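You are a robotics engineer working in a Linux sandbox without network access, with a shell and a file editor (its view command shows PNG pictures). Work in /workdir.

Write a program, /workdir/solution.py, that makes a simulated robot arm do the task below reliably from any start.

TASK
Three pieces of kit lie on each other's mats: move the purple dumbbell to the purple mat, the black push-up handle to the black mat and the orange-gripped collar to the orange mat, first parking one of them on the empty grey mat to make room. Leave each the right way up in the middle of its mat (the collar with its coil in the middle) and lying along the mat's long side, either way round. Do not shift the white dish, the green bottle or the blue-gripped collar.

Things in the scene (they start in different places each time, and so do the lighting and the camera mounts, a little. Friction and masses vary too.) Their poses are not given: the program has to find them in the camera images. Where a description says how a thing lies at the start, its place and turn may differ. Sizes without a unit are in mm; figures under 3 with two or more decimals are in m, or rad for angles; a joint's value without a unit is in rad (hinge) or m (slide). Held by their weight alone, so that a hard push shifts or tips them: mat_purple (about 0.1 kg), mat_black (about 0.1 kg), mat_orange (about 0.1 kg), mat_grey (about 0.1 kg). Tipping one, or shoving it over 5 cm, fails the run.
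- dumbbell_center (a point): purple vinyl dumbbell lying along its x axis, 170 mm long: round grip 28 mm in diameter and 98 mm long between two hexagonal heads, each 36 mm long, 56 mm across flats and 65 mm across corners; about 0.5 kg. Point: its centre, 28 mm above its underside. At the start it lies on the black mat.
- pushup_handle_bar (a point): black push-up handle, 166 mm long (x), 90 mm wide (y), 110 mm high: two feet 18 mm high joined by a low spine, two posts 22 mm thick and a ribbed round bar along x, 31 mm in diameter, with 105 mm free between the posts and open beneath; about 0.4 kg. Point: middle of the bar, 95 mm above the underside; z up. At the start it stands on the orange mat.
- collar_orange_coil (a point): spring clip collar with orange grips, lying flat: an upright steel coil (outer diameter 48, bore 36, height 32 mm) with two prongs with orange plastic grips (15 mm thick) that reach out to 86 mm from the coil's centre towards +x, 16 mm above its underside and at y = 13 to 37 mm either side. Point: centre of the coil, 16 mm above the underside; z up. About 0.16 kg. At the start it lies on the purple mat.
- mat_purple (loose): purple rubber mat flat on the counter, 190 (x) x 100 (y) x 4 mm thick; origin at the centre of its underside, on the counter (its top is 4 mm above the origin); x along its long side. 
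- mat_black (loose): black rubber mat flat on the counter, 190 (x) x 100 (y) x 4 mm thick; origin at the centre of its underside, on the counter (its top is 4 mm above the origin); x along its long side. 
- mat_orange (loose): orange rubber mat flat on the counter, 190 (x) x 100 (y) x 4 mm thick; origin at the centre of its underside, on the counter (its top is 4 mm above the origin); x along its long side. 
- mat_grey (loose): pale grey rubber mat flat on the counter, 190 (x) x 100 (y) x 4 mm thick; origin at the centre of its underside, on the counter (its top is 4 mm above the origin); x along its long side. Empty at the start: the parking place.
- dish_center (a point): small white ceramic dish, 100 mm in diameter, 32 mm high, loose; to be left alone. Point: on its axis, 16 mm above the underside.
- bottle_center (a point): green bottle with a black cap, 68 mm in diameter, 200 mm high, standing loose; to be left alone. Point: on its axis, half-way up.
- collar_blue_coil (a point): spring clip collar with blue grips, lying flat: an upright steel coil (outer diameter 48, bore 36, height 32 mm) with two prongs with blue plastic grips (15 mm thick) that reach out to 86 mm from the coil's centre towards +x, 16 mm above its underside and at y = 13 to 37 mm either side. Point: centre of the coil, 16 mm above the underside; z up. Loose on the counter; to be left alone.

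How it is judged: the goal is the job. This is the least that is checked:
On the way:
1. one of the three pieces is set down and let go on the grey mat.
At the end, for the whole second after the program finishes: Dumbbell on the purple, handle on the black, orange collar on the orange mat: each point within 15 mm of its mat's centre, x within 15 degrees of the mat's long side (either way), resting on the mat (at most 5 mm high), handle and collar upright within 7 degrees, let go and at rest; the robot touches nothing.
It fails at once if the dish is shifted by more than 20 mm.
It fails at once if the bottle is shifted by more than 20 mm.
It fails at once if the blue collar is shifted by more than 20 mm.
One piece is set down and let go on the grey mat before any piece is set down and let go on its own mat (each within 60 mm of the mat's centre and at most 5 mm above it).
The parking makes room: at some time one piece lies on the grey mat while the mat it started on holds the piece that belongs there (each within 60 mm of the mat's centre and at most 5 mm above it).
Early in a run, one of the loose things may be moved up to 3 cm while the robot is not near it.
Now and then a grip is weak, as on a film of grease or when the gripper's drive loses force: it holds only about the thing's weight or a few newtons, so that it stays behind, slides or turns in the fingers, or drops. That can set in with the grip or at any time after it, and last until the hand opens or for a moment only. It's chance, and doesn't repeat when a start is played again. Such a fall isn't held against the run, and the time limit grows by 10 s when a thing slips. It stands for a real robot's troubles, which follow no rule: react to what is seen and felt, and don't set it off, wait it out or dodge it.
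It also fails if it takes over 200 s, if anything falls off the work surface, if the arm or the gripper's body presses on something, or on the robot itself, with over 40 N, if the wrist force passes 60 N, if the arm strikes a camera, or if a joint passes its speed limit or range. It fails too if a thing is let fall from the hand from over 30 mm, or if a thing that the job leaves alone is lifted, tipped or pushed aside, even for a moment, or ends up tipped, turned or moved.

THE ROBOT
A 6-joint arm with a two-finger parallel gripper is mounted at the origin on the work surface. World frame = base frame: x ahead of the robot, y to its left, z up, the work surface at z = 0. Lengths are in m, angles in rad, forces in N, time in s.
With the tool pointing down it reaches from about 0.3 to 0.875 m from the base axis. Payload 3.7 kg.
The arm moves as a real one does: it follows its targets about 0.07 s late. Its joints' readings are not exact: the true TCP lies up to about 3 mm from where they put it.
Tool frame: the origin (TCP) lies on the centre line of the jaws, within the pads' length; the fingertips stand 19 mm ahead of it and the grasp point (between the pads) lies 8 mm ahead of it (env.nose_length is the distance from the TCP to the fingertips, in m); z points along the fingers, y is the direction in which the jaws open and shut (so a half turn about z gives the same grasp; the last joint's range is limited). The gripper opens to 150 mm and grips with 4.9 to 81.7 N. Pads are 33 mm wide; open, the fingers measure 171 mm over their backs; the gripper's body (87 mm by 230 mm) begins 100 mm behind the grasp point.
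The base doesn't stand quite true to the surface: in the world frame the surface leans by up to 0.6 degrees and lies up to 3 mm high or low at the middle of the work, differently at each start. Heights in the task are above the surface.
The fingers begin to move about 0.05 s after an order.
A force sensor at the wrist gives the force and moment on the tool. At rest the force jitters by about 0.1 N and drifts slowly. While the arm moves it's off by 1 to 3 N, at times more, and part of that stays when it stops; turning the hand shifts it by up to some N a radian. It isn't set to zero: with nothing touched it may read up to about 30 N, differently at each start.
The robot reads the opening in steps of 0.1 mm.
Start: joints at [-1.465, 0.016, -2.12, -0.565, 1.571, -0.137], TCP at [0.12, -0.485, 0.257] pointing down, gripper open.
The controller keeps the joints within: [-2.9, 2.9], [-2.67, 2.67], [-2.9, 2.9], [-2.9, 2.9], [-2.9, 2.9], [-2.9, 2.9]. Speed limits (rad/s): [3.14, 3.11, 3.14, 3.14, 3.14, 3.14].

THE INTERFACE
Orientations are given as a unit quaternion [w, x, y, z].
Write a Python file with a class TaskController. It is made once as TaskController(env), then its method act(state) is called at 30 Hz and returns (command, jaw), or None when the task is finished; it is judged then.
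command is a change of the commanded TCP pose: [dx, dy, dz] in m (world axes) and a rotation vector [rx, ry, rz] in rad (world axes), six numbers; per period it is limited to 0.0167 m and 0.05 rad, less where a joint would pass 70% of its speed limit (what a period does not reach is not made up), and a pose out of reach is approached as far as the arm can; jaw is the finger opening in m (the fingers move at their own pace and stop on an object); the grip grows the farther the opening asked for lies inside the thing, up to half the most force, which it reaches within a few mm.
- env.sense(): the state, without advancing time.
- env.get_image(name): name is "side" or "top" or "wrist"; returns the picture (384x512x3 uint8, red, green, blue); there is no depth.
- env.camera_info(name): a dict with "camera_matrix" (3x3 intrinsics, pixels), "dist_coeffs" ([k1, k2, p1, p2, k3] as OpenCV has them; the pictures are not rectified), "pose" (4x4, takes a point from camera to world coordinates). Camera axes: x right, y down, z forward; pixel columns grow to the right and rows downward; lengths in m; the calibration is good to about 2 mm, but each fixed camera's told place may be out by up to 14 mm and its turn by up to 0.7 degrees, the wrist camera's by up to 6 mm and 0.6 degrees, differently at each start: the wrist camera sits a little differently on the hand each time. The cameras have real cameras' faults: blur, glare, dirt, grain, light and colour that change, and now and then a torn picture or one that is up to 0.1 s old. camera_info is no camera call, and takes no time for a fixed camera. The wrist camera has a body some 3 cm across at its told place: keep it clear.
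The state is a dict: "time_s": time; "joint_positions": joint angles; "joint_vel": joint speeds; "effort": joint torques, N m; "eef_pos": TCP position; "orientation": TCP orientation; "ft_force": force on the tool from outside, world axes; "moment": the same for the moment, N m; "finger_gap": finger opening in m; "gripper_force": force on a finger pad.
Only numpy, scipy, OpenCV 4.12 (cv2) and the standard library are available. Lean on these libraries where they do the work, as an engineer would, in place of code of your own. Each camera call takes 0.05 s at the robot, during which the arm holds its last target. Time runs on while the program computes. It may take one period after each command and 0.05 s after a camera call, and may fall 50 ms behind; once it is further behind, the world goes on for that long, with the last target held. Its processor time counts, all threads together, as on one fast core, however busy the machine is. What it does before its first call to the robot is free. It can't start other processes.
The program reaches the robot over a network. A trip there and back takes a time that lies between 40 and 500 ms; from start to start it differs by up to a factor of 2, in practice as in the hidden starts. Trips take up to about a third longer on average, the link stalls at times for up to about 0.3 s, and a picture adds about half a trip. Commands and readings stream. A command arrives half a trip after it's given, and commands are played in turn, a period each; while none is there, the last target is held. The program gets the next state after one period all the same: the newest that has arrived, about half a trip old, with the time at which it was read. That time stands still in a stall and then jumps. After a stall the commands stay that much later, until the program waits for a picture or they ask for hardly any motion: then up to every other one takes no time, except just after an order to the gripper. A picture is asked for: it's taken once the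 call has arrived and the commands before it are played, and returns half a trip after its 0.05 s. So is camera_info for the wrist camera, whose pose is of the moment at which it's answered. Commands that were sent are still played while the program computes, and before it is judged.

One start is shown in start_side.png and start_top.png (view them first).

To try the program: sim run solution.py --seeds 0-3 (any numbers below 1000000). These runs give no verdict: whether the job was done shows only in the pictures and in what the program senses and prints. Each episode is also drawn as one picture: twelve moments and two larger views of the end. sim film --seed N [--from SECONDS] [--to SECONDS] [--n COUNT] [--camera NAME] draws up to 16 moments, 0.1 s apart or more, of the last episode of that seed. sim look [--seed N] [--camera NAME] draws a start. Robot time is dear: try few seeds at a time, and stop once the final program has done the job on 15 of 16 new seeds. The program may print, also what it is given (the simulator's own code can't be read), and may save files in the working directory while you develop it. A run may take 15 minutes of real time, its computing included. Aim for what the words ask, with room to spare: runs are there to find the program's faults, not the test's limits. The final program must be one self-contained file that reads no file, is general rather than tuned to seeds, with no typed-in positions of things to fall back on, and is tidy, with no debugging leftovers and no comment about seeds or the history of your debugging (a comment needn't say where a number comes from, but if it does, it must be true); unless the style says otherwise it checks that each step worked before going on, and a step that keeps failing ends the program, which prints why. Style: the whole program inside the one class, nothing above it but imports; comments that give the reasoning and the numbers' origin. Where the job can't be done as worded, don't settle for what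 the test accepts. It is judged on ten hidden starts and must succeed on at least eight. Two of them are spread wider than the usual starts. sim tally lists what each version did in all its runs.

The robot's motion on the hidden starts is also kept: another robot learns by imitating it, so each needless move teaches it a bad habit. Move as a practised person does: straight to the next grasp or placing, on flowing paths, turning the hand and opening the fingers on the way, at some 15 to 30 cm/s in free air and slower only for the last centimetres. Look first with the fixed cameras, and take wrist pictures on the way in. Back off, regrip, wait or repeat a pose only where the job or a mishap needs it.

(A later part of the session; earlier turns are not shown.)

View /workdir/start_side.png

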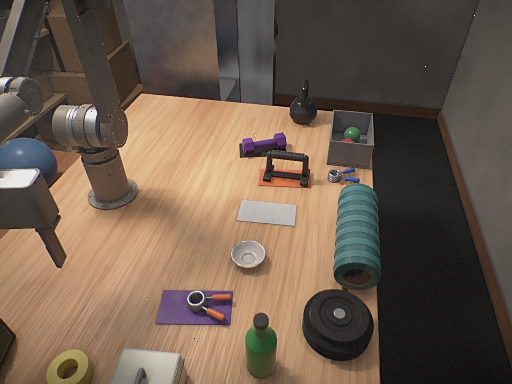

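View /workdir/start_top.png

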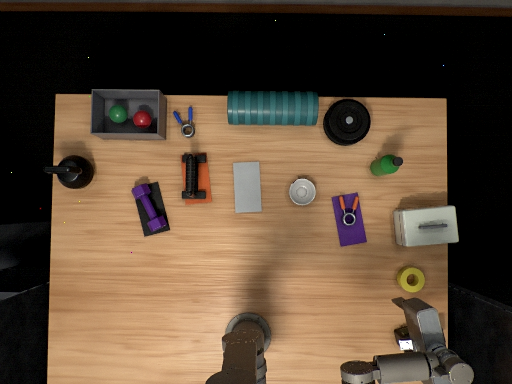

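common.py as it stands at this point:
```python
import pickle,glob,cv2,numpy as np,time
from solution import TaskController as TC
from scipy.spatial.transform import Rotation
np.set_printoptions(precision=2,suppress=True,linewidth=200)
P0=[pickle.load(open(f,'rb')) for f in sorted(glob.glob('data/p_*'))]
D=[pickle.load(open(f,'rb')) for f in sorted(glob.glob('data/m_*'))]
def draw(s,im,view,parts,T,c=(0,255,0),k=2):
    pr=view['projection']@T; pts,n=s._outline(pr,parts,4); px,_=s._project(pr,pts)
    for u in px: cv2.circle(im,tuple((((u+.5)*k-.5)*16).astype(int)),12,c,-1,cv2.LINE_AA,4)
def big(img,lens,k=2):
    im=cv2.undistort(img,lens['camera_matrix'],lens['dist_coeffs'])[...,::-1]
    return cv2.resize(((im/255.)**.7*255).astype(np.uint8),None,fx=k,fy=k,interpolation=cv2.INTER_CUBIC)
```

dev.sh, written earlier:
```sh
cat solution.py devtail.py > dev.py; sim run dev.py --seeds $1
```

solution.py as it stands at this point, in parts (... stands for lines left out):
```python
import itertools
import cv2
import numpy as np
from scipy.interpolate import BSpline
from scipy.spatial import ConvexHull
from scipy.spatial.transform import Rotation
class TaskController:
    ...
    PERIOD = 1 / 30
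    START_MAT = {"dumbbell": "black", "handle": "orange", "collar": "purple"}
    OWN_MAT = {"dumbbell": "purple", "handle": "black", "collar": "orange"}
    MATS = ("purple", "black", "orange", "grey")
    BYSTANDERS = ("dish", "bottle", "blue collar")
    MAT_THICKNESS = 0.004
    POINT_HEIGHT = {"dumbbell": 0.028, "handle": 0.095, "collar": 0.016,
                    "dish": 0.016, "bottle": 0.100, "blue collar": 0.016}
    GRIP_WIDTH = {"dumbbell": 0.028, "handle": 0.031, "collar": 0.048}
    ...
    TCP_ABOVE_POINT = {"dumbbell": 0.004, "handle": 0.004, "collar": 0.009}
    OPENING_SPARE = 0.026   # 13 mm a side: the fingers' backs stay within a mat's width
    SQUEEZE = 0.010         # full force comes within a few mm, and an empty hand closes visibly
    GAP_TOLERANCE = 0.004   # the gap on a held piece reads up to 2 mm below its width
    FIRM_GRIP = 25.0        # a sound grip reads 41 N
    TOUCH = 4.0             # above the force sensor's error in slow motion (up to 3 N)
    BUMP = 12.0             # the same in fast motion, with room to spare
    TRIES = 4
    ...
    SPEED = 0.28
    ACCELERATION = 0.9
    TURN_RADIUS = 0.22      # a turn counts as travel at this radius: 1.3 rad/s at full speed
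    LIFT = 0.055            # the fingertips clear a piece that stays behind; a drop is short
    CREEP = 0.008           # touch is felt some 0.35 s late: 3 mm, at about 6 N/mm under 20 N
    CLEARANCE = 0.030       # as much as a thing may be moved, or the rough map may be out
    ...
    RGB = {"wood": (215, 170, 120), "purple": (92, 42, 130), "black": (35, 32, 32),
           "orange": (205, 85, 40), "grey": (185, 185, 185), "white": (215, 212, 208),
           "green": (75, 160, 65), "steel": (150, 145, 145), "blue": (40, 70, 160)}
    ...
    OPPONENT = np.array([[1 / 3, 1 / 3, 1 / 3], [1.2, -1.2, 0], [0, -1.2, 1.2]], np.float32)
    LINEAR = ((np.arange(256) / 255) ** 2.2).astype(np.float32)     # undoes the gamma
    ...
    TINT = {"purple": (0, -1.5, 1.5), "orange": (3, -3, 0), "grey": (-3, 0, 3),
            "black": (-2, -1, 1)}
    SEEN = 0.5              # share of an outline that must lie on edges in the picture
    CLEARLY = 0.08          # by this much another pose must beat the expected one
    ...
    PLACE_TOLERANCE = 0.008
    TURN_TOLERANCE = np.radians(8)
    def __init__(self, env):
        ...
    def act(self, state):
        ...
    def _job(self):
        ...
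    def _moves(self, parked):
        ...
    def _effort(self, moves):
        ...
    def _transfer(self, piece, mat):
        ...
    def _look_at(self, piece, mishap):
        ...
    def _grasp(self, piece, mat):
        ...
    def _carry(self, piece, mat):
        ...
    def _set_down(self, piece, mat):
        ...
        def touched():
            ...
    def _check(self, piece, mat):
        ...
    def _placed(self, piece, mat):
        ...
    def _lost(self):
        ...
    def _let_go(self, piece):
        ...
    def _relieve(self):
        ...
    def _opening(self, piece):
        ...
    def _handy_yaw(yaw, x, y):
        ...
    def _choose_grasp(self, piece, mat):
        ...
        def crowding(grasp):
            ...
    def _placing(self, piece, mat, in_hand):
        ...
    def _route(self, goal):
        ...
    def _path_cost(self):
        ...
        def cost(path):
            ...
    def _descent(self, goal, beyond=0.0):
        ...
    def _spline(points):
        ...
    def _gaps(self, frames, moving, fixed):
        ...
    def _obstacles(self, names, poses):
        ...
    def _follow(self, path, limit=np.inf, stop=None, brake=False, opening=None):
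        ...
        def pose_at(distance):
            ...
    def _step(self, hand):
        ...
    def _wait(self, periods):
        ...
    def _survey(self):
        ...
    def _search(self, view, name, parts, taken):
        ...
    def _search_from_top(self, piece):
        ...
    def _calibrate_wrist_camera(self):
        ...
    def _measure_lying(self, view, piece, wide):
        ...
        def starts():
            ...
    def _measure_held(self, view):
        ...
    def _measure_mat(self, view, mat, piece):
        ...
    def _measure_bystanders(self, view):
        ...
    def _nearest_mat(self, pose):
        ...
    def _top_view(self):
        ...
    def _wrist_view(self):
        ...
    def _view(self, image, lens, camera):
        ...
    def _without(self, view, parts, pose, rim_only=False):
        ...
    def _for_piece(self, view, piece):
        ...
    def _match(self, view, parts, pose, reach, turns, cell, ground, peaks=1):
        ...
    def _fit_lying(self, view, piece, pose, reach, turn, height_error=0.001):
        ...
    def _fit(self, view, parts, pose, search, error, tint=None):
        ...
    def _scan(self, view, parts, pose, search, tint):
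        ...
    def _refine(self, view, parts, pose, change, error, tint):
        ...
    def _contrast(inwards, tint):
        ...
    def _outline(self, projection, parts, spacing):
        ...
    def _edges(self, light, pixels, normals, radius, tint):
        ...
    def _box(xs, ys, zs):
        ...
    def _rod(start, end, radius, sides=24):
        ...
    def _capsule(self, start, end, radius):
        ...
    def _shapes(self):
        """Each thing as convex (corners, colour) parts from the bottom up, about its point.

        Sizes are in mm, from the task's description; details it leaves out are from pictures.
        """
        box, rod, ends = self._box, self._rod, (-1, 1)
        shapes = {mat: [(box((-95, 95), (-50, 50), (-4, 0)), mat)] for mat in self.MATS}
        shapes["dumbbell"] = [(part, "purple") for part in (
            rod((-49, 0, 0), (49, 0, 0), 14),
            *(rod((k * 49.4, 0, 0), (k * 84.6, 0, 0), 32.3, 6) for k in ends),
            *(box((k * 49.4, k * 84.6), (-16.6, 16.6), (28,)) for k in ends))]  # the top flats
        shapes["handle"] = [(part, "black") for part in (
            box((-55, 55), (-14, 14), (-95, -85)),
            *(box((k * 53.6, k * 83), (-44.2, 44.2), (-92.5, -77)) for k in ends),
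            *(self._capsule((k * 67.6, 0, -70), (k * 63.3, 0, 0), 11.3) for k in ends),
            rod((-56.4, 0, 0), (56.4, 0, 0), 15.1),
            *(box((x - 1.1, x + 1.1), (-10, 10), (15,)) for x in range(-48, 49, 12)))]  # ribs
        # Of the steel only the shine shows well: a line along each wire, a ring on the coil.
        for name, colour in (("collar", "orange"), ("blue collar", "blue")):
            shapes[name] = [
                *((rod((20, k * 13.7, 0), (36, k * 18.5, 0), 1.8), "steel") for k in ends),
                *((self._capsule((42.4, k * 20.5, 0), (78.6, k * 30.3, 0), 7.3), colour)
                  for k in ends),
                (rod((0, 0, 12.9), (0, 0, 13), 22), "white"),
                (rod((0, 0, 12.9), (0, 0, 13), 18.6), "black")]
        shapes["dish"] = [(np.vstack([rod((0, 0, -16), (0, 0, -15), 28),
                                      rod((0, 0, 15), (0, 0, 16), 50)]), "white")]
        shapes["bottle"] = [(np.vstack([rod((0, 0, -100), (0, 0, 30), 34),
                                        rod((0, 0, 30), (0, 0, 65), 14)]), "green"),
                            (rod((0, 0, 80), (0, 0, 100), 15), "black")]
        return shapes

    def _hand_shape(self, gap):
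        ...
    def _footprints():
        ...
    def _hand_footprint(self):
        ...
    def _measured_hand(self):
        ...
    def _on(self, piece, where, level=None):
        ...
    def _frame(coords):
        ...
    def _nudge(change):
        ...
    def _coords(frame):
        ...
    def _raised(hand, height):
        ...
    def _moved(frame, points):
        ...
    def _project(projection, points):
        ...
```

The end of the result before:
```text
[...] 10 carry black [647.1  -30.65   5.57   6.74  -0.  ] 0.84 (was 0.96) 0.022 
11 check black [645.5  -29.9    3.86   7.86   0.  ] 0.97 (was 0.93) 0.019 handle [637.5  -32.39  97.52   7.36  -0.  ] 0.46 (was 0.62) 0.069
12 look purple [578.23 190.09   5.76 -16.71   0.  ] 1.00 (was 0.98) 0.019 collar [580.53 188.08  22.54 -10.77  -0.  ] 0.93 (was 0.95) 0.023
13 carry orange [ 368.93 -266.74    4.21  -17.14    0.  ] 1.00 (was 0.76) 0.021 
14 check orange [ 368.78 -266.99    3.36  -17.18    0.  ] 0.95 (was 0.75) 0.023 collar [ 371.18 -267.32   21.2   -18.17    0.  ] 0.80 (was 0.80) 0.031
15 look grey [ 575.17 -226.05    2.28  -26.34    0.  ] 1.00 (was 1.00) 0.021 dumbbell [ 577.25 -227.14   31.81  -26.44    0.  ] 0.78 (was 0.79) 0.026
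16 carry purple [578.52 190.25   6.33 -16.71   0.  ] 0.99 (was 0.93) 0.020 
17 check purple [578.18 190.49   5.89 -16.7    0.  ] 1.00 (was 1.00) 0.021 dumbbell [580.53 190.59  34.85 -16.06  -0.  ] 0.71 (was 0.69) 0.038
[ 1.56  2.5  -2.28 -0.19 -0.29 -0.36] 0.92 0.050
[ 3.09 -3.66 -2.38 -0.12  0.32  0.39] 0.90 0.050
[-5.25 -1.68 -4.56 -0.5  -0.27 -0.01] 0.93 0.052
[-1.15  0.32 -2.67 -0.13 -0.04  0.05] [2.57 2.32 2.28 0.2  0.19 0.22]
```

```bash
cd /workdir; cat > t_h.py <<'E'
from common import *
d=pickle.load(open('data/r_1799225033031.pkl','rb')); s=TC(None); s.mount=d['mount']
def c(T): x=s._coords(T); return np.r_[x[:3]*1e3,np.degrees(x[3:])]
class Env:
    def get_image(e,n): return e.r['img']
    def sense(e): return e.r['st']
s.env=Env(); s.pose=dict(d['pose']); out=[]
for i,p in ((4,[.3795,-.2624,.098,-.221,0]),(6,[.6462,-.0295,.099,.136,0]),(8,[.647,-.0295,.099,.136,0])):
    r=d['rec'][2+i]; s.env.r=r; s.lens=r['info']; s.hand=np.zeros(5); v=s._for_piece(s._wrist_view(),'handle')
    T,se=s._fit_lying(v,'handle',s._frame(p),0,0); print(c(T),se)
    pr=v['projection']@T; pts,n=s._outline(pr,s.shape['handle'],3); px,_=s._project(pr,pts); o,st=s._edges(v['light'],px,n,4,None)
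    k=4; b=big(r['img'],s.lens,k)
    for u,a,q,nn in zip(px,o,st,n):
        col=(255,0,0) if np.isnan(a) else (0,255,0) if abs(a)<1.5 and q>.4 else (0,0,255) if q>.4 else (0,255,255)
        cv2.circle(b,tuple(((u+.5)*k).astype(int)),2,col,-1)
    out.append(b[160:1360,660:1240])
cv2.imwrite('z.png',np.hstack(out))
E
python3 t_h.py
```

View /workdir/z.png

```text
[ 380.17 -262.55   97.32  -12.76    0.  ] 0.7174515235457064
[646.66 -30.2   98.62   7.03   0.  ] 0.5357142857142857
[645.91 -29.13  98.99   9.18  -0.  ] 0.5020242914979757
```

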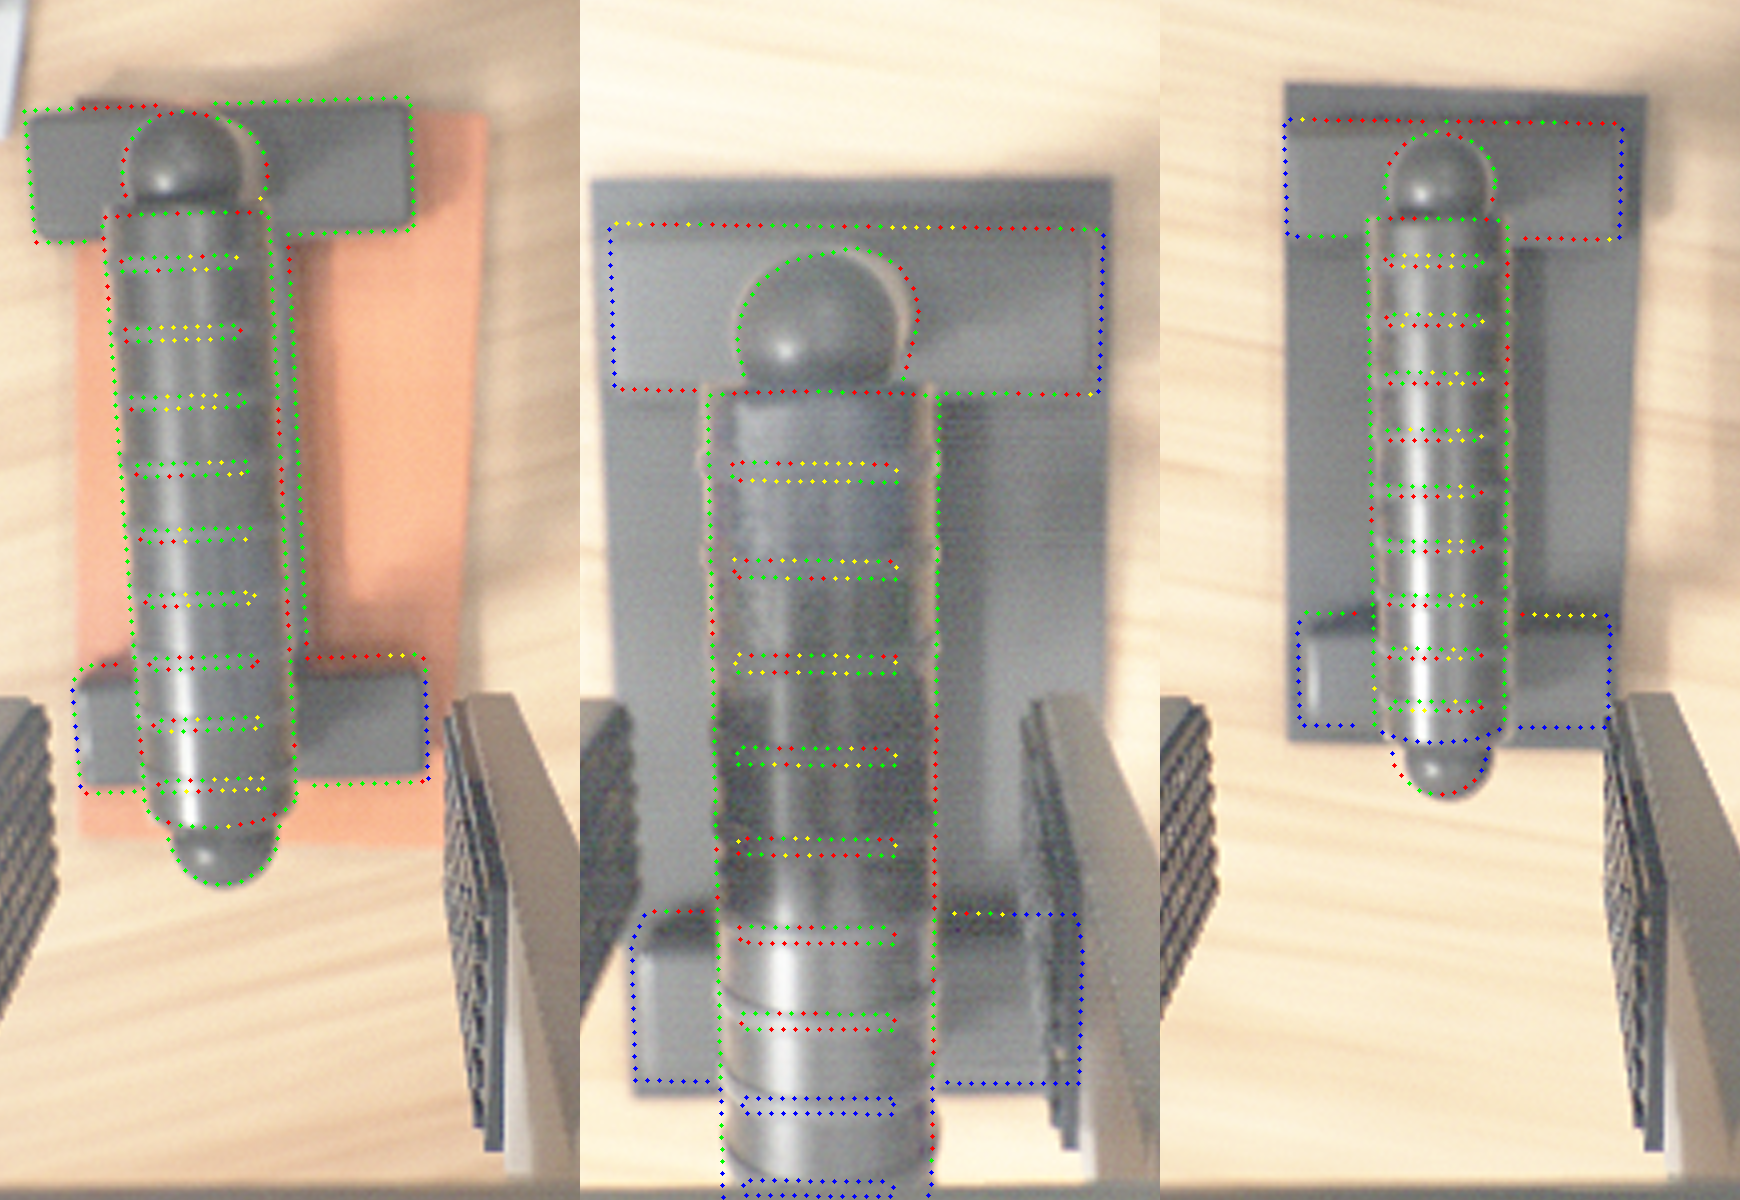

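```bash
cd /workdir; python3 - <<'E'
s=open('solution.py').read()
s=s.replace(''', 15.1),
            *(box((x - 1.1, x + 1.1), (-10, 10), (15,)) for x in range(-48, 49, 12)))]  # ribs''',', 15.1))]')
open('solution.py','w').write(s)
E
sh dev.sh 1-4
```

```text
seed 1: ran (48.5 s, 1.28 s of it while the program computed)
  peaks (forces smoothed over 0.04 s; joint_speed as a share of its limit): {'wrist_N': 29.66, 'joint_speed': 0.34}
  printed:
    4.3 look collar [426.5 -423.4 19.8 | -21.9 -0.0] moved [15.5 -23.1 -0.2 | 5.7 -0.0] : coll 0.92 purp 1.00 coll 0.91
       8.4 held [0.0 0.0 -9.0 | -0.0 -0.0] -> [0.2 0.9 -9.0 | -0.2 0.0] mat moved [22.4 -10.9 -2.6 | -1.0 0.0] : coll 0.72 coll 0.77 grey 1.00
       11.3 on grey [1.8 -1.1 17.5 | -0.3 -0.0] touch 2.5 peak 24 : grey 1.00 coll 0.90 coll 0.90
    13.6 look dumbbell [516.9 19.2 31.6 | 3.3 -0.0] moved [-16.4 8.6 1.5 | 2.2 -0.0] : dumb 0.88 blac 0.96 dumb 0.88 dish 1.00
       18.7 held [-0.0 -0.0 -4.0 | -0.0 -0.0] -> [0.2 -0.5 -4.1 | 0.3 -0.0] mat moved [0.2 -0.9 0.3 | 0.1 0.0] : dumb 0.88 dumb 0.88 purp 1.00
       21.6 on purple [0.6 -2.6 28.0 | 0.7 -0.0] touch 0.9 peak 22 : purp 1.00 dumb 0.63 dumb 0.71
    26.1 look handle [394.2 487.1 98.5 | 14.5 0.0] moved [-6.1 7.8 0.6 | -1.5 0.0] : hand 0.84 oran 1.00 hand 0.82
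       31.4 held [0.0 0.0 -4.0 | -0.0 0.0] -> [-0.4 -0.2 -4.1 | -0.0 0.1] mat moved [-0.3 0.1 -0.2 | -0.1 0.0] : hand 0.62 hand 0.70 blac 1.00 dish 1.00
       34.3 on black [4.0 -0.5 95.1 | -0.1 0.0] touch 0.1 peak 20 : blac 0.96 hand 0.57 hand 0.67
    36.7 look collar [438.8 -208.9 17.5 | 0.1 -0.0] moved [0.0 -0.1 -1.5 | 0.4 -0.0] : coll 0.97 grey 1.00 coll 0.96
       42.8 held [0.0 0.0 -9.0 | 0.0 -0.0] -> [-0.4 0.5 -8.7 | -0.0 0.0] mat moved [-0.6 1.5 0.3 | 0.1 0.0] : coll 0.65 coll 0.70 oran 1.00
       45.9 on orange [2.1 1.5 17.5 | 0.2 -0.0] touch -1.0 peak 18 : oran 1.00 coll 0.85 coll 0.85
    Done: each piece lies on its own mat.
    data/r_1799225243453.pkl
seed 2: ran (46.22 s, 1.23 s of it while the program computed)
  peaks (forces smoothed over 0.04 s; joint_speed as a share of its limit): {'wrist_N': 29.1, 'joint_speed': 0.4}
  printed:
    4.7 look collar [659.2 -207.6 16.6 | 178.9 0.0] moved [15.6 -0.2 -3.4 | 1.7 0.0] : coll 0.93 purp 1.00 coll 0.94
       10.0 held [-0.0 0.0 -9.0 | 180.0 0.0] -> [0.5 -0.4 -4.2 | 178.7 4.5] mat moved [18.1 0.7 3.1 | 1.3 -0.0] : coll 0.54 coll 0.66 grey 1.00
       12.2 on grey [1.1 1.6 15.5 | -179.2 0.0] touch 7.7 peak 19 : grey 1.00 coll 0.54 coll 0.55
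    14.3 look dumbbell [585.8 184.6 33.4 | -3.2 0.0] moved [-9.0 -7.3 2.4 | 0.9 0.0] : dumb 0.90 blac 0.97 dumb 0.90
       18.4 held [-0.0 0.0 -4.0 | -0.0 0.0] -> [-0.7 0.6 -4.1 | -0.4 -0.0] mat moved [0.1 0.3 -0.2 | 0.0 0.0] : dumb 0.73 dumb 0.81 purp 1.00
       21.0 on purple [2.2 -1.3 30.2 | 0.4 -0.0] touch 2.7 peak 17 : purp 1.00 dumb 0.71 dumb 0.73
    23.3 look handle [432.1 -71.7 94.5 | -23.1 0.0] moved [-1.5 0.6 -3.3 | -2.5 0.0] : hand 0.81 oran 1.00 hand 0.82
       25.9 held [0.0 -0.0 -4.0 | -0.0 0.0] -> [0.0 -0.0 -4.0 | -0.0 0.0] mat moved [0.0 0.0 0.0 | 0.0 -0.0] : hand 0.81 oran 1.00 hand 0.82
    handle to the black mat: it slipped out of the fingers
    27.4 look handle [432.3 -69.7 94.2 | -23.1 0.0] moved [1.1 0.2 -0.2 | 0.1 0.0] : hand 0.88 oran 1.00 hand 0.89
       31.6 held [0.0 0.0 -4.0 | -0.0 0.0] -> [-0.2 0.7 -4.1 | 0.0 -0.0] mat moved [-0.6 0.0 -0.5 | 0.5 -0.0] : hand 0.65 hand 0.69 blac 1.00
       34.6 on black [6.1 -0.7 94.5 | -0.3 0.0] touch -3.3 peak 16 : blac 0.99 hand 0.53 hand 0.64
    36.9 look collar [509.1 424.1 20.4 | -171.8 -0.0] moved [-1.3 0.1 0.4 | 0.2 -0.0] : coll 0.87 grey 1.00 coll 0.88
       41.7 held [0.0 0.0 -9.0 | 180.0 -0.0] -> [-0.6 -0.0 -3.3 | 179.7 4.4] mat moved [0.3 0.5 0.4 | -0.0 0.0] : coll 0.69 coll 0.83 oran 1.00
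       43.6 on orange [1.7 0.4 15.9 | -179.6 0.0] touch 8.3 peak 33 : oran 1.00 coll 0.63 coll 0.65
    Done: each piece lies on its own mat.
    data/r_1799225250121.pkl
seed 3: ran (46.89 s, 1.11 s of it while the program computed)
  peaks (forces smoothed over 0.04 s; joint_speed as a share of its limit): {'wrist_N': 23.29, 'joint_speed': 0.3}
  printed:
    4.2 look dumbbell [414.6 -416.9 26.4 | -9.1 -0.0] moved [-3.5 10.1 -5.6 | 0.7 -0.0] : dumb 0.84 blac 0.96 dumb 0.82
       9.8 held [0.0 0.0 -4.0 | 0.0 -0.0] -> [0.2 0.1 -7.3 | -0.1 -0.8] mat moved [11.6 -22.4 0.8 | 1.0 -0.0] : dumb 0.77 dumb 0.91 grey 1.00
       12.6 on grey [2.9 -0.5 28.8 | 0.0 -0.0] touch 2.3 peak 21 : grey 1.00 dumb 0.74 dumb 0.72
    14.6 look handle [471.3 452.1 95.5 | 6.7 -0.0] moved [-19.8 11.2 1.5 | 1.0 -0.0] : hand 0.79 oran 1.00 hand 0.78
       21.2 held [-0.0 0.0 -4.0 | 0.0 -0.0] -> [-0.9 0.4 -4.0 | -0.1 0.0] mat moved [0.1 -0.5 0.2 | 0.1 -0.0] : hand 0.77 hand 0.70 blac 1.00
       24.1 on black [-0.1 -1.7 93.5 | 1.0 0.0] touch -0.3 peak 16 : blac 0.89 hand 0.67 hand 0.68
    27.3 look collar [708.2 44.7 17.9 | 173.6 0.0] moved [5.0 -5.2 2.9 | -2.8 0.0] : coll 0.89 purp 1.00 coll 0.90
       32.2 held [0.0 0.0 -9.0 | -180.0 0.0] -> [-0.1 0.4 -9.1 | 179.9 0.0] mat moved [0.3 0.8 0.4 | 0.0 -0.0] : coll 0.74 coll 0.76 oran 1.00
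       34.9 on orange [2.3 1.2 15.6 | 180.0 -0.0] touch 1.2 peak 18 : oran 1.00 coll 0.82 coll 0.81
    37.3 look dumbbell [483.3 271.3 27.4 | 26.7 0.0] moved [0.7 -0.2 -0.6 | -0.2 0.0] : dumb 0.79 grey 1.00 dumb 0.79
       41.3 held [0.0 0.0 -4.0 | -0.0 0.0] -> [-0.6 0.3 -3.6 | 0.1 -0.0] mat moved [0.5 0.3 -0.3 | -0.2 -0.0] : dumb 0.92 dumb 0.91 purp 1.00
       44.3 on purple [2.9 -0.8 30.3 | -0.2 0.0] touch -0.5 peak 18 : purp 0.98 dumb 0.80 dumb 0.80
    Done: each piece lies on its own mat.
    data/r_1799225238269.pkl
seed 4: ran (46.21 s, 1.06 s of it while the program computed)
  peaks (forces smoothed over 0.04 s; joint_speed as a share of its limit): {'wrist_N': 19.59, 'joint_speed': 0.29}
  printed:
    5.2 look handle [524.8 46.3 99.7 | -0.4 -0.0] moved [3.1 -4.7 0.7 | 0.2 -0.0] : hand 0.83 oran 1.00 hand 0.80
       10.0 held [0.0 0.0 -4.0 | -0.0 -0.0] -> [0.8 -0.8 -1.9 | -0.0 1.1] mat moved [35.7 -5.5 0.8 | -1.2 0.0] : hand 0.71 hand 0.85 grey 1.00
       12.6 on grey [-0.4 -1.5 96.4 | -0.2 -0.0] touch 5.3 peak 17 : grey 1.00 hand 0.84 hand 0.84
    14.9 look collar [595.7 -303.7 21.7 | -152.1 0.0] moved [9.6 -9.2 1.2 | -3.7 0.0] : coll 0.92 purp 1.00 coll 0.92 bott 0.74
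       19.2 held [0.0 -0.0 -9.0 | -180.0 0.0] -> [-0.9 -0.0 -8.9 | 178.8 -0.0] mat moved [0.5 0.5 0.7 | 0.0 0.0] : coll 0.65 coll 0.71 oran 1.00
       21.7 on orange [2.4 -1.2 16.9 | -179.4 0.0] touch 2.0 peak 19 : oran 1.00 coll 0.85 coll 0.84
    23.9 look dumbbell [470.8 274.9 33.2 | -11.3 -0.0] moved [-0.5 3.9 0.8 | -1.5 -0.0] : dumb 0.84 blac 1.00 dumb 0.87 dish 1.00
       29.1 held [0.0 0.0 -4.0 | -0.0 -0.0] -> [0.5 0.5 -4.1 | 0.0 0.0] mat moved [-0.4 0.5 -0.3 | -0.0 0.0] : dumb 0.67 dumb 0.72 purp 0.99
       31.8 on purple [1.0 -1.7 27.2 | 0.3 -0.0] touch 0.9 peak 20 : purp 1.00 dumb 0.76 dumb 0.76
    34.2 look handle [449.8 -448.9 100.9 | -6.6 0.0] moved [-0.3 -0.4 -0.3 | 0.0 0.0] : hand 0.83 grey 1.00 hand 0.82
       40.0 held [0.0 0.0 -4.0 | 0.0 0.0] -> [0.6 0.3 -12.9 | 1.0 2.9] mat moved [1.0 0.8 0.7 | 0.1 -0.0] : hand 0.74 hand 0.82 blac 1.00 dish 1.00
       43.7 on black [3.0 0.4 94.1 | -0.6 -0.0] touch -5.9 peak 10 : blac 1.00 hand 0.72 hand 0.72
    Done: each piece lies on its own mat.
    data/r_1799225237723.pkl
seed 1 drawn, picture: /workdir/pics/film_9_1.png
seed 2 drawn, picture: /workdir/pics/film_9_2.png
seed 3 drawn, picture: /workdir/pics/film_9_3.png
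seed 4 drawn, picture: /workdir/pics/film_9_4.png
4 run
```

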